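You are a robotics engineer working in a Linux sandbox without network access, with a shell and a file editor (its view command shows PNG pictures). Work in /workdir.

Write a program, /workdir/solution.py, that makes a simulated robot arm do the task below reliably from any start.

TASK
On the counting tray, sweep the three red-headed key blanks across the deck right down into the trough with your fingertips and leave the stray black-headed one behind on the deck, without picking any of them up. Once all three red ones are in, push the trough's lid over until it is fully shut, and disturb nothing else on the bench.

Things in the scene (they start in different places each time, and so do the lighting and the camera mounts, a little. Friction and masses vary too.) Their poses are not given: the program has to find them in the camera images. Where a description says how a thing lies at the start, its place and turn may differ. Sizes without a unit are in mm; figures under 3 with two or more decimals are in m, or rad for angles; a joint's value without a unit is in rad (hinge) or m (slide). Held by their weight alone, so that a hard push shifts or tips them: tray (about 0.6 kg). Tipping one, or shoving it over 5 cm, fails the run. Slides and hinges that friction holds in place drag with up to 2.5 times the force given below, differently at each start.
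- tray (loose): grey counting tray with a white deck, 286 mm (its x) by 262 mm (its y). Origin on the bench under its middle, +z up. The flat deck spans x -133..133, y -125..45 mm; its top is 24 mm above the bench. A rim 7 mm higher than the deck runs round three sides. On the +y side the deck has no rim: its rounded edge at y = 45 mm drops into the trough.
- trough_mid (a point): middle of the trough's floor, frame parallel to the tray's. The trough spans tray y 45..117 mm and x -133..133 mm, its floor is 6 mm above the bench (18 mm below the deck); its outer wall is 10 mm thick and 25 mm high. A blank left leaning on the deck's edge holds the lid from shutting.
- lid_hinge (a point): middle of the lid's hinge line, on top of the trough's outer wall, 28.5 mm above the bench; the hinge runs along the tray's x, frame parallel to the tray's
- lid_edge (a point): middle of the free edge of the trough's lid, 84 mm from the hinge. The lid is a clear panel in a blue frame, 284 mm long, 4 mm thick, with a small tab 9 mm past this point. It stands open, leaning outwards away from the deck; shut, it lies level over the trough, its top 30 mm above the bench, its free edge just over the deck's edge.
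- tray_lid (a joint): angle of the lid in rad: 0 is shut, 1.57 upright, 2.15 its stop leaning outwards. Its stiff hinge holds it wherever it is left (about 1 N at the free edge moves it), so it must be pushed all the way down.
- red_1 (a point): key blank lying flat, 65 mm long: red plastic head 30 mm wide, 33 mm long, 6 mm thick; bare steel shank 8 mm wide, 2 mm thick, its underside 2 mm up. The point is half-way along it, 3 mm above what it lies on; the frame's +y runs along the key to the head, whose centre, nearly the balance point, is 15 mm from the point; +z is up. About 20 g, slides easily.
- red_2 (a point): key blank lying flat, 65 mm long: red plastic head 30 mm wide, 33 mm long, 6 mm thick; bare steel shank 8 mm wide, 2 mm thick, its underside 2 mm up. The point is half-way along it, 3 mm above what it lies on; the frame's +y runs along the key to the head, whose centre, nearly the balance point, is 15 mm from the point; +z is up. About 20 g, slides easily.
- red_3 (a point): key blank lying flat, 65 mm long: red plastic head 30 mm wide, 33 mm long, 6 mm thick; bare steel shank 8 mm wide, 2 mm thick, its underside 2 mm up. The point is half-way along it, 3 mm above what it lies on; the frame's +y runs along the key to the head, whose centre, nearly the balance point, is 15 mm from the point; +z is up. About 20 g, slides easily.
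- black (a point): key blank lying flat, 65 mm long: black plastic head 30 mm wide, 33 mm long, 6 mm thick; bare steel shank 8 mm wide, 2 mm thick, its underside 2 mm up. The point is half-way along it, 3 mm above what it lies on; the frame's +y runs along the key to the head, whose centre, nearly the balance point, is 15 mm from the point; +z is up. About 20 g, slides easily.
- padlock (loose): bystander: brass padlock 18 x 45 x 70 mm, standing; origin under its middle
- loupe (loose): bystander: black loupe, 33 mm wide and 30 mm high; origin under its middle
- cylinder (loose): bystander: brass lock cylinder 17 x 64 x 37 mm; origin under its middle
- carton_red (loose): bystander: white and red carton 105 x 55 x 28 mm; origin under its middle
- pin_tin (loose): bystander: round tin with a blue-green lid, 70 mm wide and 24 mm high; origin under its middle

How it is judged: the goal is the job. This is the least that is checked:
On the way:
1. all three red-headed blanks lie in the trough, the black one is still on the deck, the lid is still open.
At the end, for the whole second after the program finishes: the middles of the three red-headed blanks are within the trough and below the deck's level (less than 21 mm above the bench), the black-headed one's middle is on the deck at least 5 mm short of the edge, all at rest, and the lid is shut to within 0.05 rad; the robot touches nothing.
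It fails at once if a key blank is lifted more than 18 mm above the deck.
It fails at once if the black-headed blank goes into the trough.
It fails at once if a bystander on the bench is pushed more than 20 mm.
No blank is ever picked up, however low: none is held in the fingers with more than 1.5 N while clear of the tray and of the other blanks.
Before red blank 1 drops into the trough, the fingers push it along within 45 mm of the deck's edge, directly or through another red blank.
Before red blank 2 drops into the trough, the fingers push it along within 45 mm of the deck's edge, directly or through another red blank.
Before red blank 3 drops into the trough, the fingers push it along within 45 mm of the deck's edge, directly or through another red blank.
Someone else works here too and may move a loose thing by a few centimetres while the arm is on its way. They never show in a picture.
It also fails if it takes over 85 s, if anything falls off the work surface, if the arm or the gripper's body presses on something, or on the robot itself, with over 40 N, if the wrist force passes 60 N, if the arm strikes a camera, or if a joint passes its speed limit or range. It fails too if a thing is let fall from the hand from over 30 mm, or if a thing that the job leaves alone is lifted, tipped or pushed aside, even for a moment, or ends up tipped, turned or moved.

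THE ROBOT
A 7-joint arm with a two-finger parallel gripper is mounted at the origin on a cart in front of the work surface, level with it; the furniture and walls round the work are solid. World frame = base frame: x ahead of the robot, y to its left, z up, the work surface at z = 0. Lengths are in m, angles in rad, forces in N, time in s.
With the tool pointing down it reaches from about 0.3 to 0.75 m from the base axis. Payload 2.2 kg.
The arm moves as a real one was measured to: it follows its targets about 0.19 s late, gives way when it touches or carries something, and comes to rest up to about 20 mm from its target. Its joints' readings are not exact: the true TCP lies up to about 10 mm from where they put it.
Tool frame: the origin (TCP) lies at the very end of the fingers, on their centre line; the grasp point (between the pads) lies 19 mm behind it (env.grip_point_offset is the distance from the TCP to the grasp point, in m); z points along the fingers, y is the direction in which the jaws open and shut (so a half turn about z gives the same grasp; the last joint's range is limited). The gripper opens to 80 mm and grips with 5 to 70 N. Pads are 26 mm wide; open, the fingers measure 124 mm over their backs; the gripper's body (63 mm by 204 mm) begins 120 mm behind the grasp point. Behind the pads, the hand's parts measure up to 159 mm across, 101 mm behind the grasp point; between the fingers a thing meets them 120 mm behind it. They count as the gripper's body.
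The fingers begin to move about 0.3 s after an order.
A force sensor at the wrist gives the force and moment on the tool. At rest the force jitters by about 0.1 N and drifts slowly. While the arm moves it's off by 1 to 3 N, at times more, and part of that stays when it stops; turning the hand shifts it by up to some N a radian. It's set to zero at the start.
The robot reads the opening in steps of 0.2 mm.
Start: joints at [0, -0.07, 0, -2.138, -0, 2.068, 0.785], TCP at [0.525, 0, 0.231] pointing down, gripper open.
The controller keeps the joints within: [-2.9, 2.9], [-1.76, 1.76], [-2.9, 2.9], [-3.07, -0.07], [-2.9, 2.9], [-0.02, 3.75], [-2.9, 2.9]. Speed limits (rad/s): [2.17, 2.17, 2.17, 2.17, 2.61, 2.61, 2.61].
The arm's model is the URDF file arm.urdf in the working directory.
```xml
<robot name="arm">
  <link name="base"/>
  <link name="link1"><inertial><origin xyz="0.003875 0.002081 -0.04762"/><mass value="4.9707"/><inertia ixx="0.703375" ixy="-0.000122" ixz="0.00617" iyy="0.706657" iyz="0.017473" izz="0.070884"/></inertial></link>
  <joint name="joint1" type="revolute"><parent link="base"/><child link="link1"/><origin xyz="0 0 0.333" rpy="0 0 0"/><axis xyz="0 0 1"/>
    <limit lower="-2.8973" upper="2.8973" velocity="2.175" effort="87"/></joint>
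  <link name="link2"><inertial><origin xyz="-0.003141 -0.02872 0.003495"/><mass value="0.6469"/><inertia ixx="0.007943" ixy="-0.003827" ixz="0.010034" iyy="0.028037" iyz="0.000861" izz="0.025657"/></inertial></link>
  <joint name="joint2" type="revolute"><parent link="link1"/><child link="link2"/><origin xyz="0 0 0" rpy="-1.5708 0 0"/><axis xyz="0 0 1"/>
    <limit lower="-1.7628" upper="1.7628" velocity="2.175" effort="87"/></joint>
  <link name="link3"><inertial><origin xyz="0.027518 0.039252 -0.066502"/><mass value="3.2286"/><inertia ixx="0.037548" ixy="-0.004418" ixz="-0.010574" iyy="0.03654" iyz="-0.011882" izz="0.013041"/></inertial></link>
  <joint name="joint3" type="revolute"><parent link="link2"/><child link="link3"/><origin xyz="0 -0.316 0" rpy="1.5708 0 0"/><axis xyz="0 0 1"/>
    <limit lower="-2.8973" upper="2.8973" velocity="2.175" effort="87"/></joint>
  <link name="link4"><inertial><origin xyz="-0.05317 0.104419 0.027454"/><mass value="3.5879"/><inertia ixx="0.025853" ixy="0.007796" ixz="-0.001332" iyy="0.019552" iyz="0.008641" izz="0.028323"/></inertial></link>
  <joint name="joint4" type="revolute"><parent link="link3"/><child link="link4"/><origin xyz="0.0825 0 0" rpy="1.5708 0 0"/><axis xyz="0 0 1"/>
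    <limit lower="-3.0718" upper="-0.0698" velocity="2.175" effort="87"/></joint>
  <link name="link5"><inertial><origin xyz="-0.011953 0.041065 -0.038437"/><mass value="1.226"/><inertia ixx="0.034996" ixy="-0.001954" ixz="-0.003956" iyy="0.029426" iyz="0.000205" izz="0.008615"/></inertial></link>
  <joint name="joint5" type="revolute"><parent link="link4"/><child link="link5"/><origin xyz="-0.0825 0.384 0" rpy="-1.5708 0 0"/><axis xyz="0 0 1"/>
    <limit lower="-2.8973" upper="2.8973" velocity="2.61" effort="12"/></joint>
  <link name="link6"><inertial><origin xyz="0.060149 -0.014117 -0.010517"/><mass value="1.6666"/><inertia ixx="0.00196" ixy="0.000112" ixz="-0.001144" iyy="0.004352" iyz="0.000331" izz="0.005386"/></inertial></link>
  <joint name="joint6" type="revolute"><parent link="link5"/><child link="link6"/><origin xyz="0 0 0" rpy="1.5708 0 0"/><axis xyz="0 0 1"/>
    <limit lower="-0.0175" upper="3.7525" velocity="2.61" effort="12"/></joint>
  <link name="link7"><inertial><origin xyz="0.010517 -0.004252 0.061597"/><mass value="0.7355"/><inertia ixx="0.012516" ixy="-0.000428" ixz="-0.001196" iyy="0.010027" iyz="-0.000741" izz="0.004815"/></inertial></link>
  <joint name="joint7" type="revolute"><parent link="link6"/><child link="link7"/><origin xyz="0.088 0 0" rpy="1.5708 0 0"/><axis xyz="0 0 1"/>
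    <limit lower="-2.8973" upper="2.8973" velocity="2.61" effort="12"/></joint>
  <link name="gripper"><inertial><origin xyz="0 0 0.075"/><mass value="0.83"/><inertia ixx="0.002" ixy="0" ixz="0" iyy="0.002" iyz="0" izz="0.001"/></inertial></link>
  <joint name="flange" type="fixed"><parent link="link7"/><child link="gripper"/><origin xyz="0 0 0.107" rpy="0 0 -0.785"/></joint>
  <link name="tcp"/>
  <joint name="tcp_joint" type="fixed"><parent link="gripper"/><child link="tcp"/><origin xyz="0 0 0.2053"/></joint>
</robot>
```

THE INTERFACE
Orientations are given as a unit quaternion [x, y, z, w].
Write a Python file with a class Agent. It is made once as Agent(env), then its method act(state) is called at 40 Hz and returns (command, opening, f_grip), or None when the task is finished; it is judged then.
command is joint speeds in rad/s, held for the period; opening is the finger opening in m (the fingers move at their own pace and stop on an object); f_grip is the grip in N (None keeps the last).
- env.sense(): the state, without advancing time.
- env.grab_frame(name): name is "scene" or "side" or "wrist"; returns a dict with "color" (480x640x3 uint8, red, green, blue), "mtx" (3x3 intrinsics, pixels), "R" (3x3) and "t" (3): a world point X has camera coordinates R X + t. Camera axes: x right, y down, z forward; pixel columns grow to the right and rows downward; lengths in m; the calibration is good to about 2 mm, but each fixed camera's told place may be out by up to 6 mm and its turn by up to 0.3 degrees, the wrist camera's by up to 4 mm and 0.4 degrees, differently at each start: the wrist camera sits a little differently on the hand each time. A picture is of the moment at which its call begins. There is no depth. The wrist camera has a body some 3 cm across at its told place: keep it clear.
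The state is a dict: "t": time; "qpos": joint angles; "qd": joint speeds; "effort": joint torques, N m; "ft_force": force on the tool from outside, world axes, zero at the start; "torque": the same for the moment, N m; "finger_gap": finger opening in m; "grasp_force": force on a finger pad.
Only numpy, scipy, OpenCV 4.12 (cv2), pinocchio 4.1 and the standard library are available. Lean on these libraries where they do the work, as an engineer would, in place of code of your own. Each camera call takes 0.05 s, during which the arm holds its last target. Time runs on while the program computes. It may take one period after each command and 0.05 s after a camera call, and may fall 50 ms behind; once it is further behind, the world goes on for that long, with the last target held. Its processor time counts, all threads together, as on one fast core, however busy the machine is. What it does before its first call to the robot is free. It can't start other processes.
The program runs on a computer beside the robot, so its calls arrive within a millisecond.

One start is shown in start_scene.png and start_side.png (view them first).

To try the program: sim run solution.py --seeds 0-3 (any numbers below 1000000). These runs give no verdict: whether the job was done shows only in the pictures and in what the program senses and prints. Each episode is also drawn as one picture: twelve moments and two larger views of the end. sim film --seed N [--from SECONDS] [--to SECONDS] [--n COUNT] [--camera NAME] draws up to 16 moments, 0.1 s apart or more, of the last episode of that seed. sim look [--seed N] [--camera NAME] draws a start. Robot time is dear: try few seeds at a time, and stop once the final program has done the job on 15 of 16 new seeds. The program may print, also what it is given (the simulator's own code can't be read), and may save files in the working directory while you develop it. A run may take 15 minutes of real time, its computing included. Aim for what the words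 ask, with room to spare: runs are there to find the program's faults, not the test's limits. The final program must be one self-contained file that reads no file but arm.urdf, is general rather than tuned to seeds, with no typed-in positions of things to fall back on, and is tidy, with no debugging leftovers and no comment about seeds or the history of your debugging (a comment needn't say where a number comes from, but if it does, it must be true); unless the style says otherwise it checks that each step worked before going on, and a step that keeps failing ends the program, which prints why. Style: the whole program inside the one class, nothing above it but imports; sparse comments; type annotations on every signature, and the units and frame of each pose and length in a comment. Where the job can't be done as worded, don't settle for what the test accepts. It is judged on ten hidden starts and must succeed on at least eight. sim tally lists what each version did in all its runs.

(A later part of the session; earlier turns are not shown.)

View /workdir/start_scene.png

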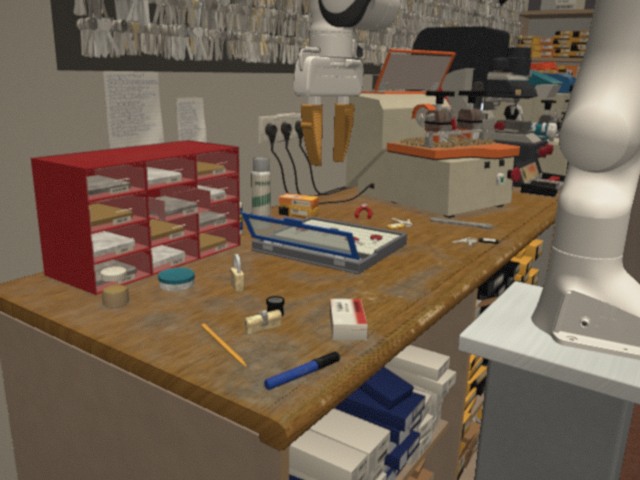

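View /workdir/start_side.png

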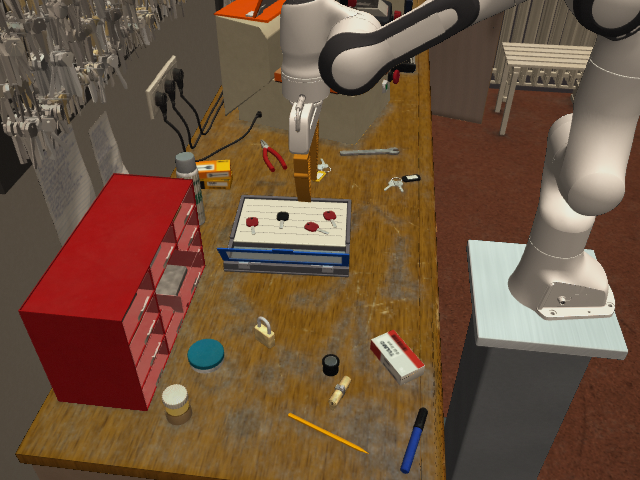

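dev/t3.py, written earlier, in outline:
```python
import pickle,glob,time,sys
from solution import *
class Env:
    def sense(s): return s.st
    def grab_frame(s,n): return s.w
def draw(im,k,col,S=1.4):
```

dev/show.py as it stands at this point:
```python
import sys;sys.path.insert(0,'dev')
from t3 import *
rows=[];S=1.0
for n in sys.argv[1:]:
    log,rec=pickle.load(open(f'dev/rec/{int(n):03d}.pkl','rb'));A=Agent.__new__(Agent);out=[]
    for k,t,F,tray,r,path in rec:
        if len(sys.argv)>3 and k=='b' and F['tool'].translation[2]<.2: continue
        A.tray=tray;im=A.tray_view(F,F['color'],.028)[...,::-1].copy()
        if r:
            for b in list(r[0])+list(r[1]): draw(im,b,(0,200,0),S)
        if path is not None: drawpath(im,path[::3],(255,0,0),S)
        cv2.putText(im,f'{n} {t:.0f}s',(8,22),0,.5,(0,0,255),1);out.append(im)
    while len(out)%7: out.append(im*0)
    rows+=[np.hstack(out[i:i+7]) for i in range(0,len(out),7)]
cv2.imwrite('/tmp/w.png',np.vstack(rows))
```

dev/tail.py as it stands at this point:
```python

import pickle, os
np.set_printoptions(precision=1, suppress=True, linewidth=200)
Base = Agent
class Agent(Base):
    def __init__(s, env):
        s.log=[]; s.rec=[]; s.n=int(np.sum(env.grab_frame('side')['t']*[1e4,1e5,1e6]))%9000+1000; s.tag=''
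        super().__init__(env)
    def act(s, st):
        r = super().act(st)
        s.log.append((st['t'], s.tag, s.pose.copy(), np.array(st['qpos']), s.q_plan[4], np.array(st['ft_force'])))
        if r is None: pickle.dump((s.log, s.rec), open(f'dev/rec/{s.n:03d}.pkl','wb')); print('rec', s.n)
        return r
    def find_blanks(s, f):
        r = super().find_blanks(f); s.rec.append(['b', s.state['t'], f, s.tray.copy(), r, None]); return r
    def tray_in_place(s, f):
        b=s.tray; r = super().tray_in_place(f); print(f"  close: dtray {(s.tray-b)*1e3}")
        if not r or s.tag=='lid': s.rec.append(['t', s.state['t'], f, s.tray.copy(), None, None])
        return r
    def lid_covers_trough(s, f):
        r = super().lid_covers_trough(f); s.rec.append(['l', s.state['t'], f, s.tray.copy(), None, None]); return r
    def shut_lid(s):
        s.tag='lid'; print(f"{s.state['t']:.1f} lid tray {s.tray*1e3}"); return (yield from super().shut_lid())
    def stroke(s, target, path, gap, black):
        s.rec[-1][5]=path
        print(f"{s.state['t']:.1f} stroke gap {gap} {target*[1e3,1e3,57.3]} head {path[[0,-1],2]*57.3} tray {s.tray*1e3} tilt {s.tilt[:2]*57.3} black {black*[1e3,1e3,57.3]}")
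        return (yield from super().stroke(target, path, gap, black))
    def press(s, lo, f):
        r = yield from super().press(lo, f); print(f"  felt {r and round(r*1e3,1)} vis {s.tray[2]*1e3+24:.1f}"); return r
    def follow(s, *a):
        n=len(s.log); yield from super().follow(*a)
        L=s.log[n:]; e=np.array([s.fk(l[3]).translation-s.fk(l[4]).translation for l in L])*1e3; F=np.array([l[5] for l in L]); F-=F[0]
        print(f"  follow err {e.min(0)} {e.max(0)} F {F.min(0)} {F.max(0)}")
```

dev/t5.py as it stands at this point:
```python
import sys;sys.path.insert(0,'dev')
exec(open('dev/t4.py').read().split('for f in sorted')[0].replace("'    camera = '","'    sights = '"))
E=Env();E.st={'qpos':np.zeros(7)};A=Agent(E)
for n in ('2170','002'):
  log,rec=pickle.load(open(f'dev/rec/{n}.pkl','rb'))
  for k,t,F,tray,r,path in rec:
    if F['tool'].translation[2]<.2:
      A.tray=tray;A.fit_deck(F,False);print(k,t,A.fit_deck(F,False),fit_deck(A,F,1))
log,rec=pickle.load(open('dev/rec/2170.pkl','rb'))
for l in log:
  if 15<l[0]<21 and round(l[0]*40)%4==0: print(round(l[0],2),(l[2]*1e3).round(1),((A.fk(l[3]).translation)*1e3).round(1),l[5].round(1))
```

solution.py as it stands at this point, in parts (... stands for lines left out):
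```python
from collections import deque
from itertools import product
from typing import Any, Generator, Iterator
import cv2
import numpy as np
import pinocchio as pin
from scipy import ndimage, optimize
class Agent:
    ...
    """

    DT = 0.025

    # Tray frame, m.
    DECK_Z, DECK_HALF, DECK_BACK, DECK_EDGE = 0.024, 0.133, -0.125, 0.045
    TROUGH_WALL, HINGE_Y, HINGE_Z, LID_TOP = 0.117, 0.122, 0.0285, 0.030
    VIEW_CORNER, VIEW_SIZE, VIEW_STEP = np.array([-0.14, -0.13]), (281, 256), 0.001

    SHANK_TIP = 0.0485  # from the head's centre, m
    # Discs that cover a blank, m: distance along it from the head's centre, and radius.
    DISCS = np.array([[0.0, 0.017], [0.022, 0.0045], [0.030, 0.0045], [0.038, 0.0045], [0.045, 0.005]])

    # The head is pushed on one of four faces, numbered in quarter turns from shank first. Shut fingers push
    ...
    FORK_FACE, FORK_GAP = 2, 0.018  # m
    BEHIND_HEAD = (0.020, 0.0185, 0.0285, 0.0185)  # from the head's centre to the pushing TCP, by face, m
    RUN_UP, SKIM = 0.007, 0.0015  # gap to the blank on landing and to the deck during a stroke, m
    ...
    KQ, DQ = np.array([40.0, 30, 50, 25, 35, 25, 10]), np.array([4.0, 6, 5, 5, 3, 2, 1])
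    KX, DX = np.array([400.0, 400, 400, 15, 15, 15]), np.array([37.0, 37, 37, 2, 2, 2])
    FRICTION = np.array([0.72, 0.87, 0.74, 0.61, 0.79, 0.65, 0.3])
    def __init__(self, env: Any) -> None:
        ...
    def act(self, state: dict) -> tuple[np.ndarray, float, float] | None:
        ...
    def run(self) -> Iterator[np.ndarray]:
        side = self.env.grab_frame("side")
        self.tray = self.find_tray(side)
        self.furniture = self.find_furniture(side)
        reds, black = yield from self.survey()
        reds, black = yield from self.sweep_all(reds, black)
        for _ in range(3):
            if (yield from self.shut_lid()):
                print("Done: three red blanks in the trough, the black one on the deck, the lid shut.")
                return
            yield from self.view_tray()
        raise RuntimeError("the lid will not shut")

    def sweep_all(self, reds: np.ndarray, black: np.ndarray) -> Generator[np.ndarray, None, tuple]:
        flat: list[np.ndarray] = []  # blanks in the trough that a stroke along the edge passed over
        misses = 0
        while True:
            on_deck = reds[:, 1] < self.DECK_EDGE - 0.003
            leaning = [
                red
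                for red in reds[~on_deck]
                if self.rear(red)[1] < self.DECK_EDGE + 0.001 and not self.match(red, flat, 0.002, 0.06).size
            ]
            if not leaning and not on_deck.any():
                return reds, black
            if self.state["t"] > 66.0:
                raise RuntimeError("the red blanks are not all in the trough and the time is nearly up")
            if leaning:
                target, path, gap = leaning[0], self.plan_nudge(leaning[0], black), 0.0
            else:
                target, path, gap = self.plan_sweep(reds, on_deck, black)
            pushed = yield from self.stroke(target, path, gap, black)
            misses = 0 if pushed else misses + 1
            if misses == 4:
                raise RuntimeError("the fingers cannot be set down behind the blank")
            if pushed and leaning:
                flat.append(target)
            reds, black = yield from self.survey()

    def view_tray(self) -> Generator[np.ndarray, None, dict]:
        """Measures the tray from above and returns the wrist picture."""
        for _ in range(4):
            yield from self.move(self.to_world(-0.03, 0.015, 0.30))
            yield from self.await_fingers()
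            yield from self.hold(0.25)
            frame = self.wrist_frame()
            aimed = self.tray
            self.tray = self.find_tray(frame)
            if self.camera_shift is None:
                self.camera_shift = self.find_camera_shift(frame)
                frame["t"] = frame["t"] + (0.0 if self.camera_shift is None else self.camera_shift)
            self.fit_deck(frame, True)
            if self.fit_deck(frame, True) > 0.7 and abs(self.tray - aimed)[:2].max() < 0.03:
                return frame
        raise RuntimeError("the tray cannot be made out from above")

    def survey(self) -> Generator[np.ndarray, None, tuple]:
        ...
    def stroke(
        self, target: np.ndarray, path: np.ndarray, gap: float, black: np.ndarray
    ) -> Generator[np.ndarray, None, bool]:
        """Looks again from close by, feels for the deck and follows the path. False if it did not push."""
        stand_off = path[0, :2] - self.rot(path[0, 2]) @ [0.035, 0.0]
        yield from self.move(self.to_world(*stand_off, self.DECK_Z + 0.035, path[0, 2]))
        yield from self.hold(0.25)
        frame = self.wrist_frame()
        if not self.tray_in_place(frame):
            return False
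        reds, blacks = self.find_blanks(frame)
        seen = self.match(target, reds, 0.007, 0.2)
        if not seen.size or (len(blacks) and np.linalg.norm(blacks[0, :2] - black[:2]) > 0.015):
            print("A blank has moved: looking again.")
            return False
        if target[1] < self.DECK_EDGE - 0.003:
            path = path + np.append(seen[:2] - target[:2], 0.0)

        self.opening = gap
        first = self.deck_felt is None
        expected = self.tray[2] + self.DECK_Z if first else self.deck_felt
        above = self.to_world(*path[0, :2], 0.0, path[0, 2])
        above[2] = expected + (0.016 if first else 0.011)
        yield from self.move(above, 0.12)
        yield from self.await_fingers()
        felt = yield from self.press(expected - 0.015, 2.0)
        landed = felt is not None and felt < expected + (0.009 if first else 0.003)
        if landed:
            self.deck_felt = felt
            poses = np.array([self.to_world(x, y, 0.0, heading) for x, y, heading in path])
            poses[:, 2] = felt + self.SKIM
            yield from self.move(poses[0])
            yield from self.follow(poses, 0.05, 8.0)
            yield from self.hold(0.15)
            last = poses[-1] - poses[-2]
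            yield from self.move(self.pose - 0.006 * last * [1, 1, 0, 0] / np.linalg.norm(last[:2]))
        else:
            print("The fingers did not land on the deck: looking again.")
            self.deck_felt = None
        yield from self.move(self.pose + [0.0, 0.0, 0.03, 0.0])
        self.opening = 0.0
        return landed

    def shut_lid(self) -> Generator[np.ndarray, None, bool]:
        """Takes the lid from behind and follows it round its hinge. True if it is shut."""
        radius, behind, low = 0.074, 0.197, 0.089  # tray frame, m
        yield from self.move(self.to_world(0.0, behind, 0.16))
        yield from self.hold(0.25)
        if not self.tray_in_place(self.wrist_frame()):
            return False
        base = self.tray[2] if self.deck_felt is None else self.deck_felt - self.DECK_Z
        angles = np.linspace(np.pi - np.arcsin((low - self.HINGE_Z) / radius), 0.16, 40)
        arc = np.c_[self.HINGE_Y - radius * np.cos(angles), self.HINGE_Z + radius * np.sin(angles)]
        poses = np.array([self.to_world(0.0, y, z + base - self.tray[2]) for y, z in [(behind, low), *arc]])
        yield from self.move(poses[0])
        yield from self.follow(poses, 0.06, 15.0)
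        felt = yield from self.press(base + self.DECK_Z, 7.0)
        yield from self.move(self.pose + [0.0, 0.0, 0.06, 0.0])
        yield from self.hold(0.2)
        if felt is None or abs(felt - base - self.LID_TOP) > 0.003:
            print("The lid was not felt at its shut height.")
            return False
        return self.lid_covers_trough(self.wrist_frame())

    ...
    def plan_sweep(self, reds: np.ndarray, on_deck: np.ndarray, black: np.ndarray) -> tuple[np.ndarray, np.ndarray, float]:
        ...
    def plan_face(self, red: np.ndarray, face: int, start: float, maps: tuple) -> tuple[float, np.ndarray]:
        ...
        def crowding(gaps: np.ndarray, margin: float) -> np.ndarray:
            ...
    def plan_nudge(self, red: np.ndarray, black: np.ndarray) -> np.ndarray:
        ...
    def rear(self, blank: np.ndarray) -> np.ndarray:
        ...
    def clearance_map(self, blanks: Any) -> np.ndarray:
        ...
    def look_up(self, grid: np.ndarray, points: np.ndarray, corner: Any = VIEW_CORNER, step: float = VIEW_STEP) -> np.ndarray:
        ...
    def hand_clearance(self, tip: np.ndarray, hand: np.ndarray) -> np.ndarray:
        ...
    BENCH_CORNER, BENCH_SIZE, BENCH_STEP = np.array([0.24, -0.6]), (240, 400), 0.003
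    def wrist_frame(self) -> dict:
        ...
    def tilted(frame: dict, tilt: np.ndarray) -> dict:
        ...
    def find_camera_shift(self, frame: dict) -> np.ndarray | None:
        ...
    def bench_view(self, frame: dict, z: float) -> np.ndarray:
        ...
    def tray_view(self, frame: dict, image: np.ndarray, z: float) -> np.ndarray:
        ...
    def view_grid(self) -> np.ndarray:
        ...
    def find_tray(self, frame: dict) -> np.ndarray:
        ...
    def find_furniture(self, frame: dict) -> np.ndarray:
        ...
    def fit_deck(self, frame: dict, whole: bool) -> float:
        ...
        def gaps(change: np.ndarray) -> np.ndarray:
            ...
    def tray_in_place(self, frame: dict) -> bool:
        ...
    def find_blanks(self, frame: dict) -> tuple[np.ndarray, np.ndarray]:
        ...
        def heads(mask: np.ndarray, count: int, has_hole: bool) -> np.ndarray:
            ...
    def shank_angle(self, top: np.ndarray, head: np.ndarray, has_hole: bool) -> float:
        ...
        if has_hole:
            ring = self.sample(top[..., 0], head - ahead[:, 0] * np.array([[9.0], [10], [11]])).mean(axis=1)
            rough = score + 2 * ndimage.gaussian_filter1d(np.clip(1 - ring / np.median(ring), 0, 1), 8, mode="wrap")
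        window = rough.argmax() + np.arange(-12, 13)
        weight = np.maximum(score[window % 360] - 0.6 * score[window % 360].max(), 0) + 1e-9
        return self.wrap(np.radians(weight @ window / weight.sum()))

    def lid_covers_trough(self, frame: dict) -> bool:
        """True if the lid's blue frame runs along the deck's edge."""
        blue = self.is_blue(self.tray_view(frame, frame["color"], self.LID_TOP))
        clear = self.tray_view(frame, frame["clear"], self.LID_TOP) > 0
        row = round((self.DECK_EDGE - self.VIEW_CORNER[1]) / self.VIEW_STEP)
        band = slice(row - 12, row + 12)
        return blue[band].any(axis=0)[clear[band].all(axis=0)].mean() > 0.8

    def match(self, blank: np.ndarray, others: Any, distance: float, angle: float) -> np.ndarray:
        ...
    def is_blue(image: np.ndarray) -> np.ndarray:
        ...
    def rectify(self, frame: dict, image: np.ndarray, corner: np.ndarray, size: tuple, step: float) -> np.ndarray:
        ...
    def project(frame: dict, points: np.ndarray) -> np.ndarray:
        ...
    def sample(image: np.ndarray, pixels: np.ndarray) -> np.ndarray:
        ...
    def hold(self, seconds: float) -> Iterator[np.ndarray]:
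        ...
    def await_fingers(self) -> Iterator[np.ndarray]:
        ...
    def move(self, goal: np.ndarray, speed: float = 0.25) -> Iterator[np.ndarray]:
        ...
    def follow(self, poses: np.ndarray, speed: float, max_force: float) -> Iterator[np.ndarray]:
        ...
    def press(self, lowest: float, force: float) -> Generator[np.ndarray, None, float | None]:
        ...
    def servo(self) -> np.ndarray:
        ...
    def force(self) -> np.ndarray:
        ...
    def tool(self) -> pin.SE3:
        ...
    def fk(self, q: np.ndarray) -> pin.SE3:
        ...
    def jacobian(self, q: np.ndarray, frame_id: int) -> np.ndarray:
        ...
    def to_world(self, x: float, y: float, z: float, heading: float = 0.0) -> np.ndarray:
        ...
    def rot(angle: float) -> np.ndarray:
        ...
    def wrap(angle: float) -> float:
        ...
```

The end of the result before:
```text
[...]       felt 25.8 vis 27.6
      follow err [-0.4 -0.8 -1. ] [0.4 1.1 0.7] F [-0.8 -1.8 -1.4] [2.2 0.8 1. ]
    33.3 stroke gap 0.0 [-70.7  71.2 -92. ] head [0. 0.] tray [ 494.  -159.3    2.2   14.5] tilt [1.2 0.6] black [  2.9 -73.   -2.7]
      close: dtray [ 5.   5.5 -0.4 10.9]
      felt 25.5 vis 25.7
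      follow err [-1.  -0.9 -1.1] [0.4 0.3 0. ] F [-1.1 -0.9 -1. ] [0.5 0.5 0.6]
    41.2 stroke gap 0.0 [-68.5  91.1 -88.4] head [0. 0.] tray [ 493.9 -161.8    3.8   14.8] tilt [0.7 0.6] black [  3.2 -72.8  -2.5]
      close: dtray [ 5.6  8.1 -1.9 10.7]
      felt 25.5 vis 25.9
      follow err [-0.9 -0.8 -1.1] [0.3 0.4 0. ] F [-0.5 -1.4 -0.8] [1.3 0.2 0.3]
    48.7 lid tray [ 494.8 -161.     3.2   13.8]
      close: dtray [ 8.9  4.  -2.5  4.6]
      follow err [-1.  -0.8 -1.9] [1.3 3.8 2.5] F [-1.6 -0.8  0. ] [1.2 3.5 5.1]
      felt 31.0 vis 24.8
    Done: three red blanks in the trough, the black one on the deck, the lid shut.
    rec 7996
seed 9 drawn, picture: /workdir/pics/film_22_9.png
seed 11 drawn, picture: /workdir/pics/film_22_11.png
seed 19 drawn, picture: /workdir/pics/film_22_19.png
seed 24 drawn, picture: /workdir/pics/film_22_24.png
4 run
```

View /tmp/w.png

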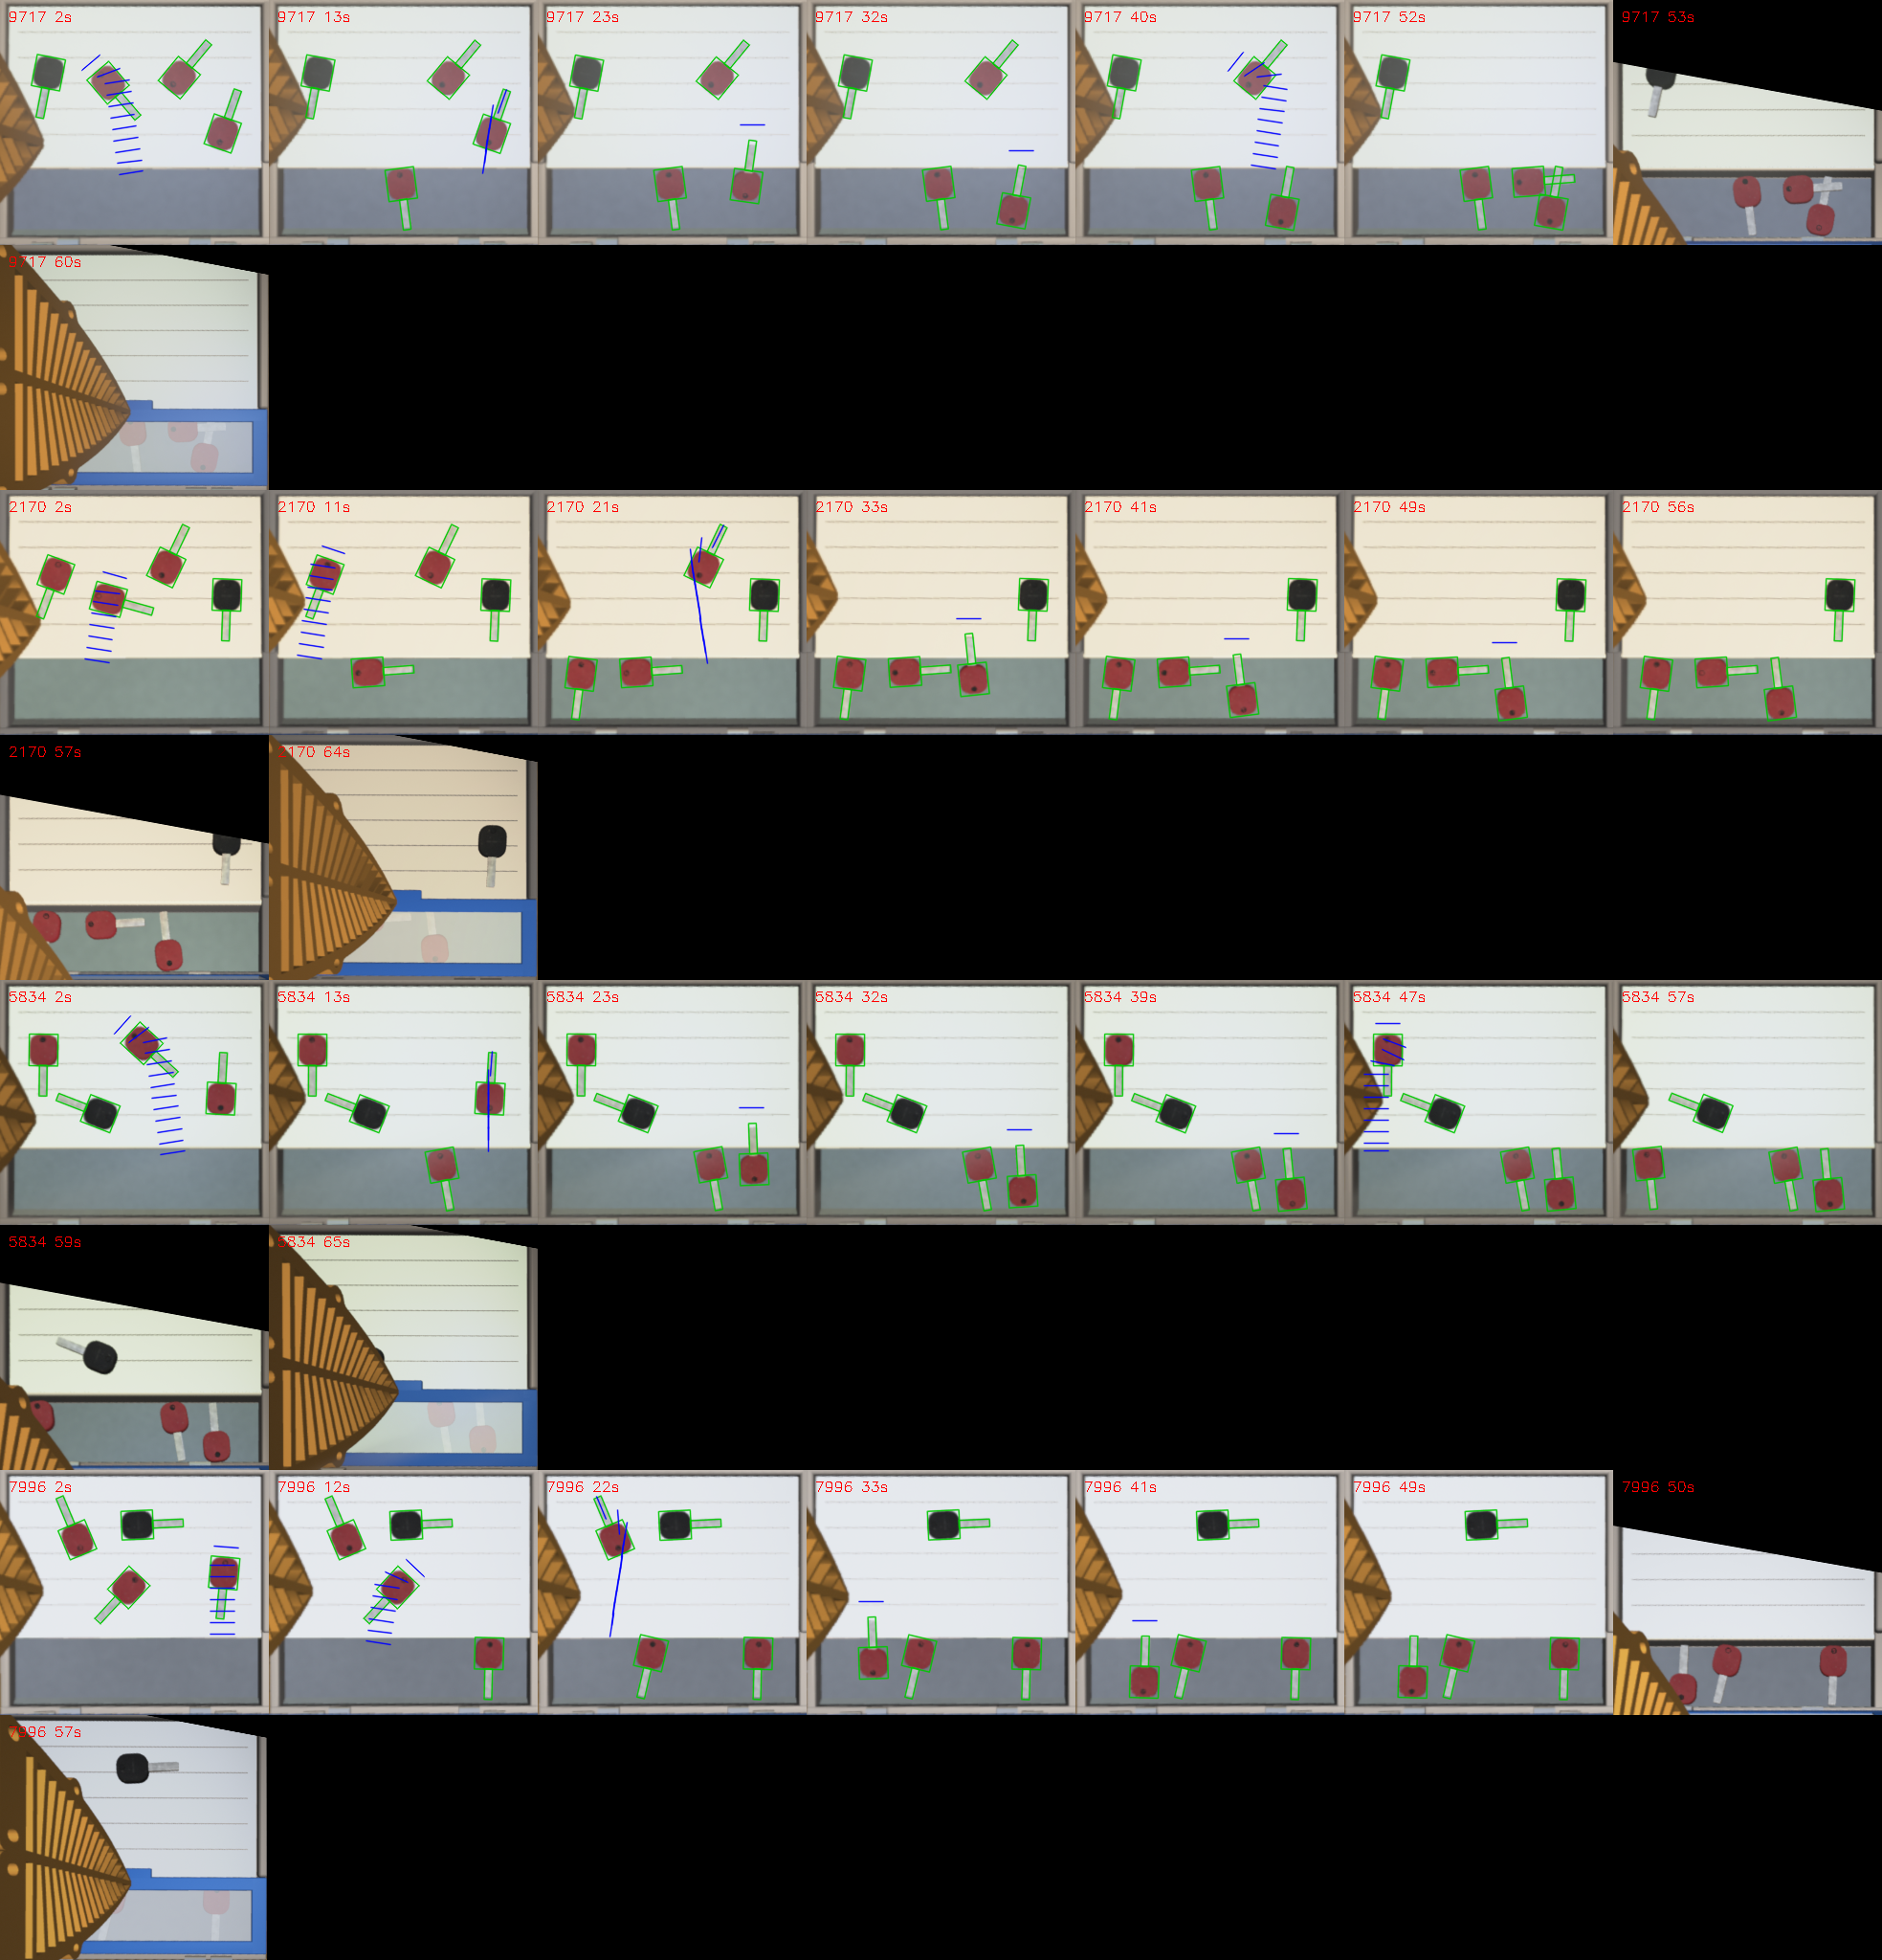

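```bash
cd /workdir; python3 - <<'E'
s=open('solution.py').read()
def rep(a,b):
    global s
    assert s.count(a)==1,a
    s=s.replace(a,b)
i=s.index('        reds, black = yield from self.survey()\n        reds, black = yield from self.sweep_all');j=s.index('    def view_tray')
s=s[:i]+'''        yield from self.sweep_all()
        if not (yield from self.shut_lid()):
            yield from self.view_tray()
            yield from self.go_behind_lid()
            if not (yield from self.shut_lid()):
                raise RuntimeError("the lid will not shut")
        print("Done: three red blanks in the trough, the black one on the deck, the lid shut.")

    def sweep_all(self) -> Iterator[np.ndarray]:
        """Strokes until all red blanks are down in the trough; ends behind the lid."""
        hung: list[np.ndarray] = []
        setbacks = 0
        while setbacks < 4:
            reds, black = yield from self.survey()
            on_deck = reds[:, 1] < self.DECK_EDGE - 0.003
            leaning = [
                red
                for red in reds[~on_deck]
                if self.rear(red)[1] < self.DECK_EDGE - 0.005 or self.match(red, hung, 0.005, 0.2).size
            ]
            hung = []
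            if leaning or on_deck.any():
                if self.state["t"] > 67.0:
                    raise RuntimeError("the red blanks are not all down in the trough and the time is nearly up")
                if leaning:
                    target, path, gap = leaning[0], self.plan_nudge(leaning[0], black), 0.0
                else:
                    target, path, gap = self.plan_sweep(reds, on_deck, black)
                pushed = yield from self.stroke(target, path, gap, black)
                setbacks = 0 if pushed else setbacks + 1
                continue
            yield from self.go_behind_lid()
            frame = self.wrist_frame()
            if not self.tray_in_place(frame):
                setbacks += 1
                continue
            hung = [red for red in reds if self.touches_edge(frame, red)]
            if not hung:
                return
            print("A blank still rests on the deck's edge.")
            if self.state["t"] > 64.0:
                print("No time for another stroke: trying the lid.")
                return
        raise RuntimeError("the fingers cannot be set down where they are needed")

    def go_behind_lid(self) -> Iterator[np.ndarray]:
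        yield from self.move(self.to_world(-0.02, self.BEHIND_LID, 0.16))
        yield from self.hold(0.25)

'''+s[j:]
rep('''        radius, behind, low = 0.074, 0.197, 0.089  # tray frame, m
        yield from self.move(self.to_world(0.0, behind, 0.16))
        yield from self.hold(0.25)
        if not self.tray_in_place(self.wrist_frame()):
            return False
''','''        radius, low = 0.074, 0.089  # from the hinge and above the bench, m
''')
rep('[(behind, low), *arc]','[(self.BEHIND_LID, low), *arc]')
rep('''    VIEW_CORNER, VIEW_SIZE''','''    BEHIND_LID = 0.197  # y that clears the lid's tab at its stop
    VIEW_CORNER, VIEW_SIZE''')
rep('''        if target[1] < self.DECK_EDGE - 0.003:
            path =''','''        on_deck = target[1] < self.DECK_EDGE - 0.003
        if on_deck:
            path =''')
rep('''felt + self.SKIM
''','''felt + (self.SKIM if on_deck else 0.0)  # a leaning shank's tip slips under any gap
''')
rep('''    def lid_covers_trough''','''    def touches_edge(self, frame: dict, red: np.ndarray) -> bool:
        """Seen from the trough's side: does the blank reach across the upper part of the deck's front face?"""
        x, y = self.rear(red)
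        if y > self.DECK_EDGE + 0.005:
            return False
        top = self.tray_view(frame, frame["color"], self.DECK_Z).astype(np.float32)
        ys, xs = self.view_grid()
        face = top[(ys[:, 0] > self.DECK_EDGE + 0.0015) & (ys[:, 0] < self.DECK_EDGE + 0.0045)]
        contrast = abs(face - ndimage.median_filter(face, (1, 61, 1))).max(axis=2).min(axis=0)
        near = abs(xs[0] - x) < 0.015
        return ((contrast > 25) & near & (abs(xs[0]) < self.DECK_HALF - 0.005)).sum() >= 4

    def lid_covers_trough''')
open('solution.py','w').write(s)
s=open('dev/tail.py').read()
rep("    def shut_lid(s):","""    def go_behind_lid(s):
        s.tag='lid'; yield from super().go_behind_lid()
    def touches_edge(s, f, red):
        r=super().touches_edge(f, red); print('  edge', red*[1e3,1e3,57.3], s.rear(red)*1e3, r); return r
    def shut_lid(s):""")
rep("        s.rec[-1][5]=path","        s.rec[-1][5]=path; s.tag=''")
open('dev/tail.py','w').write(s)
E
cat > dev/t6.py <<'E'
import sys;sys.path.insert(0,'dev')
from t3 import *
E=Env();E.st={'qpos':np.zeros(7)};A=Agent(E)
for n in sys.argv[1:]:
  log,rec=pickle.load(open(f'dev/rec/{n}.pkl','rb'))
  for i,(k,t,F,tray,r,path) in enumerate(rec):
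    if k=='t' and rec[i-1][4]:
      A.tray=tray;top=A.tray_view(F,F['color'],.024).astype(np.float32);face=top[177:180]
      c=abs(face-ndimage.median_filter(face,(1,61,1))).max(2).min(0)
      print(n,t,[(A.touches_edge(F,b),(A.rear(b)*1e3).round(),c[abs(np.arange(281)-140-A.rear(b)[0]*1e3)<15].max()) for b in rec[i-1][4][0]])
if len(sys.argv)==2:
  L=[l for l in log if l[1]=='lid']
  for l in L[::6]:
    p=A.rot(-tray[3])@(A.fk(l[3]).translation[:2]-tray[:2]);print(round(l[0],1),(p*1e3).round(),round(A.fk(l[3]).translation[2]*1e3),l[5].round(1))
E
python3 dev/t6.py 2170 5834 7996 002 001; python3 dev/t6.py 9717
# test variant: nudges skim too high on purpose, so that a shank is left on the edge
sed 's/(self.SKIM if on_deck else 0.0)/(self.SKIM if on_deck or self.state["t"] > 32 else 0.003) * (on_deck or self.state["t"] < 32)/' solution.py | cat - dev/tail.py > dev/dbg2.py; sim run dev/dbg2.py --seeds 19 | grep -v follow| tee /tmp/o; python3 dev/t6.py 5834 5834; python3 dev/show.py 5834
```

View /tmp/w.png

```text
2170 57.475 [(np.False_, array([-95.,  50.]), np.float32(1.0)), (np.False_, array([-37.,  48.]), np.float32(1.0)), (np.False_, array([28., 44.]), np.float32(1.0))]
5834 59.0083 [(np.False_, array([-103.,   49.]), np.float32(5.0)), (np.False_, array([80., 46.]), np.float32(1.0)), (False, array([40., 51.]), np.float32(1.0))]
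7996 50.2167 [(np.False_, array([-68.,  43.]), np.float32(1.0)), (np.False_, array([-22.,  49.]), np.float32(1.0)), (np.False_, array([90., 50.]), np.float32(1.0))]
002 39.65 [(np.False_, array([-33.,  48.]), np.float32(1.0)), (np.False_, array([37., 49.]), np.float32(1.0)), (np.False_, array([93., 49.]), np.float32(1.0))]
001 31.625 [(False, array([-95.,  50.]), np.float32(4.0)), (np.False_, array([ 3., 48.]), np.float32(1.0)), (np.False_, array([21., 47.]), np.float32(1.0))]
9717 53.25 [(np.False_, array([52., 48.]), np.float32(1.0)), (np.False_, array([-2., 50.]), np.float32(1.0)), (np.False_, array([84., 43.]), np.float32(1.0))]
51.7 [-38.  14.] 304 [-0.2  0.2 -0.1]
51.9 [-38.  15.] 303 [-0.4  0.3  0.1]
52.0 [-36.  23.] 298 [-0.2 -0.6 -0.2]
52.2 [-33.  43.] 281 [ 1.2 -0.1  1.2]
52.3 [-27.  77.] 255 [ 1.3 -0.5  0.6]
52.5 [-20. 117.] 224 [-0.3  1.2 -1.4]
52.6 [-14. 155.] 196 [ 0.1  1.3 -1.7]
52.8 [ -9. 182.] 175 [-0.3  2.3 -0.5]
52.9 [ -7. 195.] 165 [-0.7  0.8 -0.8]
53.1 [ -6. 197.] 163 [ 0.1 -0.  -0.1]
53.2 [ -6. 197.] 163 [-0.2  0.3 -0.3]
53.4 [ -6. 198.] 163 [0.2 0.3 0.1]
53.6 [ -6. 198.] 151 [-0.2  1.3  1. ]
53.7 [ -3. 198.] 118 [-0.5  0.5 -1.8]
53.9 [  1. 198.] 93 [-0.3  0.3 -0.7]
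54.0 [  2. 197.] 91 [0.5 0.1 0.1]
54.2 [  2. 197.] 91 [-0.   0.9 -0.4]
54.3 [  1. 193.] 91 [-0.5  1.   0.1]
54.5 [ -1. 185.] 92 [ 0.3 -0.2  0.3]
54.6 [ -0. 178.] 94 [-1.5  3.4  2.4]
54.8 [  0. 170.] 96 [-1.1  2.7  2.2]
54.9 [ -0. 159.] 98 [0.2 1.5 1. ]
55.1 [ -2. 150.] 100 [-0.7  0.7 -0.1]
55.2 [ -2. 142.] 102 [-1.2  1.5  0.6]
55.4 [ -0. 133.] 102 [-0.5  0.6 -0.6]
55.5 [  0. 124.] 103 [-0.8  0.9  0.3]
55.7 [  0. 115.] 104 [-0.4  1.9 -0.4]
55.8 [  0. 107.] 103 [ 0.5  0.9 -0.3]
56.0 [-0. 98.] 101 [0.  0.9 0.4]
56.1 [-0. 90.] 98 [-0.   1.3  0.1]
56.3 [-0. 83.] 93 [-0.8  0.7  0. ]
56.4 [-0. 75.] 88 [-0.3  0.9 -0.5]
56.6 [-0. 69.] 82 [-0.2  0.2  0.1]
56.7 [ 0. 63.] 75 [ 0.2  1.2 -0.2]
56.9 [ 0. 58.] 68 [-0.5  0.9 -0.4]
57.0 [ 0. 54.] 60 [-0.   0.7  0.6]
57.2 [ 0. 51.] 51 [-0.5  0.9 -0.1]
57.3 [ 0. 49.] 45 [-0.8  0.4 -0.3]
57.5 [ 0. 49.] 43 [-0.3  0.2  0.6]
57.6 [ 0. 49.] 43 [-0.2  0.2  0.1]
57.8 [ 0. 49.] 43 [-0.1  0.3  0.4]
57.9 [ 0. 49.] 40 [-0.3  0.4  0.8]
58.1 [ 0. 48.] 38 [-0.2 -0.1  0.3]
58.2 [ 0. 49.] 36 [-0.3  0.3  0.4]
58.4 [ 0. 48.] 34 [0.3 0.  0.7]
58.5 [ 0. 48.] 32 [-0.   0.2  1.4]
58.7 [ 0. 48.] 31 [-1.1  0.5  4.2]
58.8 [ 1. 48.] 31 [-1.7  1.1  6.6]
59.0 [ 1. 48.] 31 [-2.   1.3  8.1]
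59.1 [ 1. 48.] 34 [ 0.4  0.3 -1.4]
59.3 [-1. 49.] 52 [-0.1  1.  -2.2]
59.4 [ 1. 48.] 80 [-0.3  0.4  1.5]
59.6 [-0. 49.] 86 [ 0.2  0.5 -0.6]
seed 19: ran (59.42 s, 1.09 s of it while the program computed)
  peaks (forces smoothed over 0.04 s; joint_speed as a share of its limit): {'wrist_N': 9.29, 'joint_speed': 0.6}
  printed:
    1.5 stroke gap 0.0 [  7.8 -64.3  42.7] head [-47.3  -8.6] tray [ 548.3 -135.7    0.7 -261.9] tilt [1.9 0.5] black [ -35.6    9.2 -158.8]
      close: dtray [ 1.   0.6  0.7 10.9]
      felt 26.3 vis 25.4
    12.7 stroke gap 0.018 [ 90.7  -6.6 -87.1] head [92.9 90. ] tray [ 546.9 -137.     1.9 -261.2] tilt [1.5 0.7] black [ -35.3    9.3 -158.7]
      close: dtray [-0.1  0.2  0.4  7.1]
      felt 26.7 vis 26.3
    23.2 stroke gap 0.0 [ 85.5  67.6 -92. ] head [0. 0.] tray [ 547.8 -136.8    1.5 -261.6] tilt [1.6 0.5] black [ -35.4    9.3 -158.8]
      close: dtray [ 1.8 -0.   2.2  8.9]
      felt 26.8 vis 27.7
    31.2 stroke gap 0.0 [ 85.2  86.4 -93.1] head [0. 0.] tray [ 549.2 -136.2    1.4 -262.6] tilt [1.7 0.3] black [ -35.7    9.1 -158.6]
      close: dtray [ 1.2 -0.3  0.3  7.9]
      felt 26.8 vis 25.7
    39.4 stroke gap 0.0 [-95.  -57.4  90.5] head [0.5 0. ] tray [ 548.8 -135.2    0.9 -263.1] tilt [1.9 0.4] black [ -35.7    9.1 -158.6]
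      close: dtray [ 0.9  3.   0.4 12.5]
      felt 25.7 vis 25.3
      close: dtray [ 3.6  0.   0.8 10.3]
      edge [-102.7   61.2   99.2] [-102.7   49.2] False
      edge [ 84.8  92.5 -94.9] [80.7 44.1] False
      edge [40.1 63.1 79.8] [40.1 51.1] False
    51.7 lid tray [ 553.2 -134.7    1.3 -253.2]
      felt 31.4 vis 25.3
    Done: three red blanks in the trough, the black one on the deck, the lid shut.
    rec 5834
seed 19 drawn, picture: /workdir/pics/film_23_19.png
1 run
5834 51.7167 [(np.False_, array([-103.,   49.]), np.float32(1.0)), (np.False_, array([81., 44.]), np.float32(1.0)), (False, array([40., 51.]), np.float32(1.0))]
5834 51.7167 [(np.False_, array([-103.,   49.]), np.float32(1.0)), (np.False_, array([81., 44.]), np.float32(1.0)), (False, array([40., 51.]), np.float32(1.0))]
```

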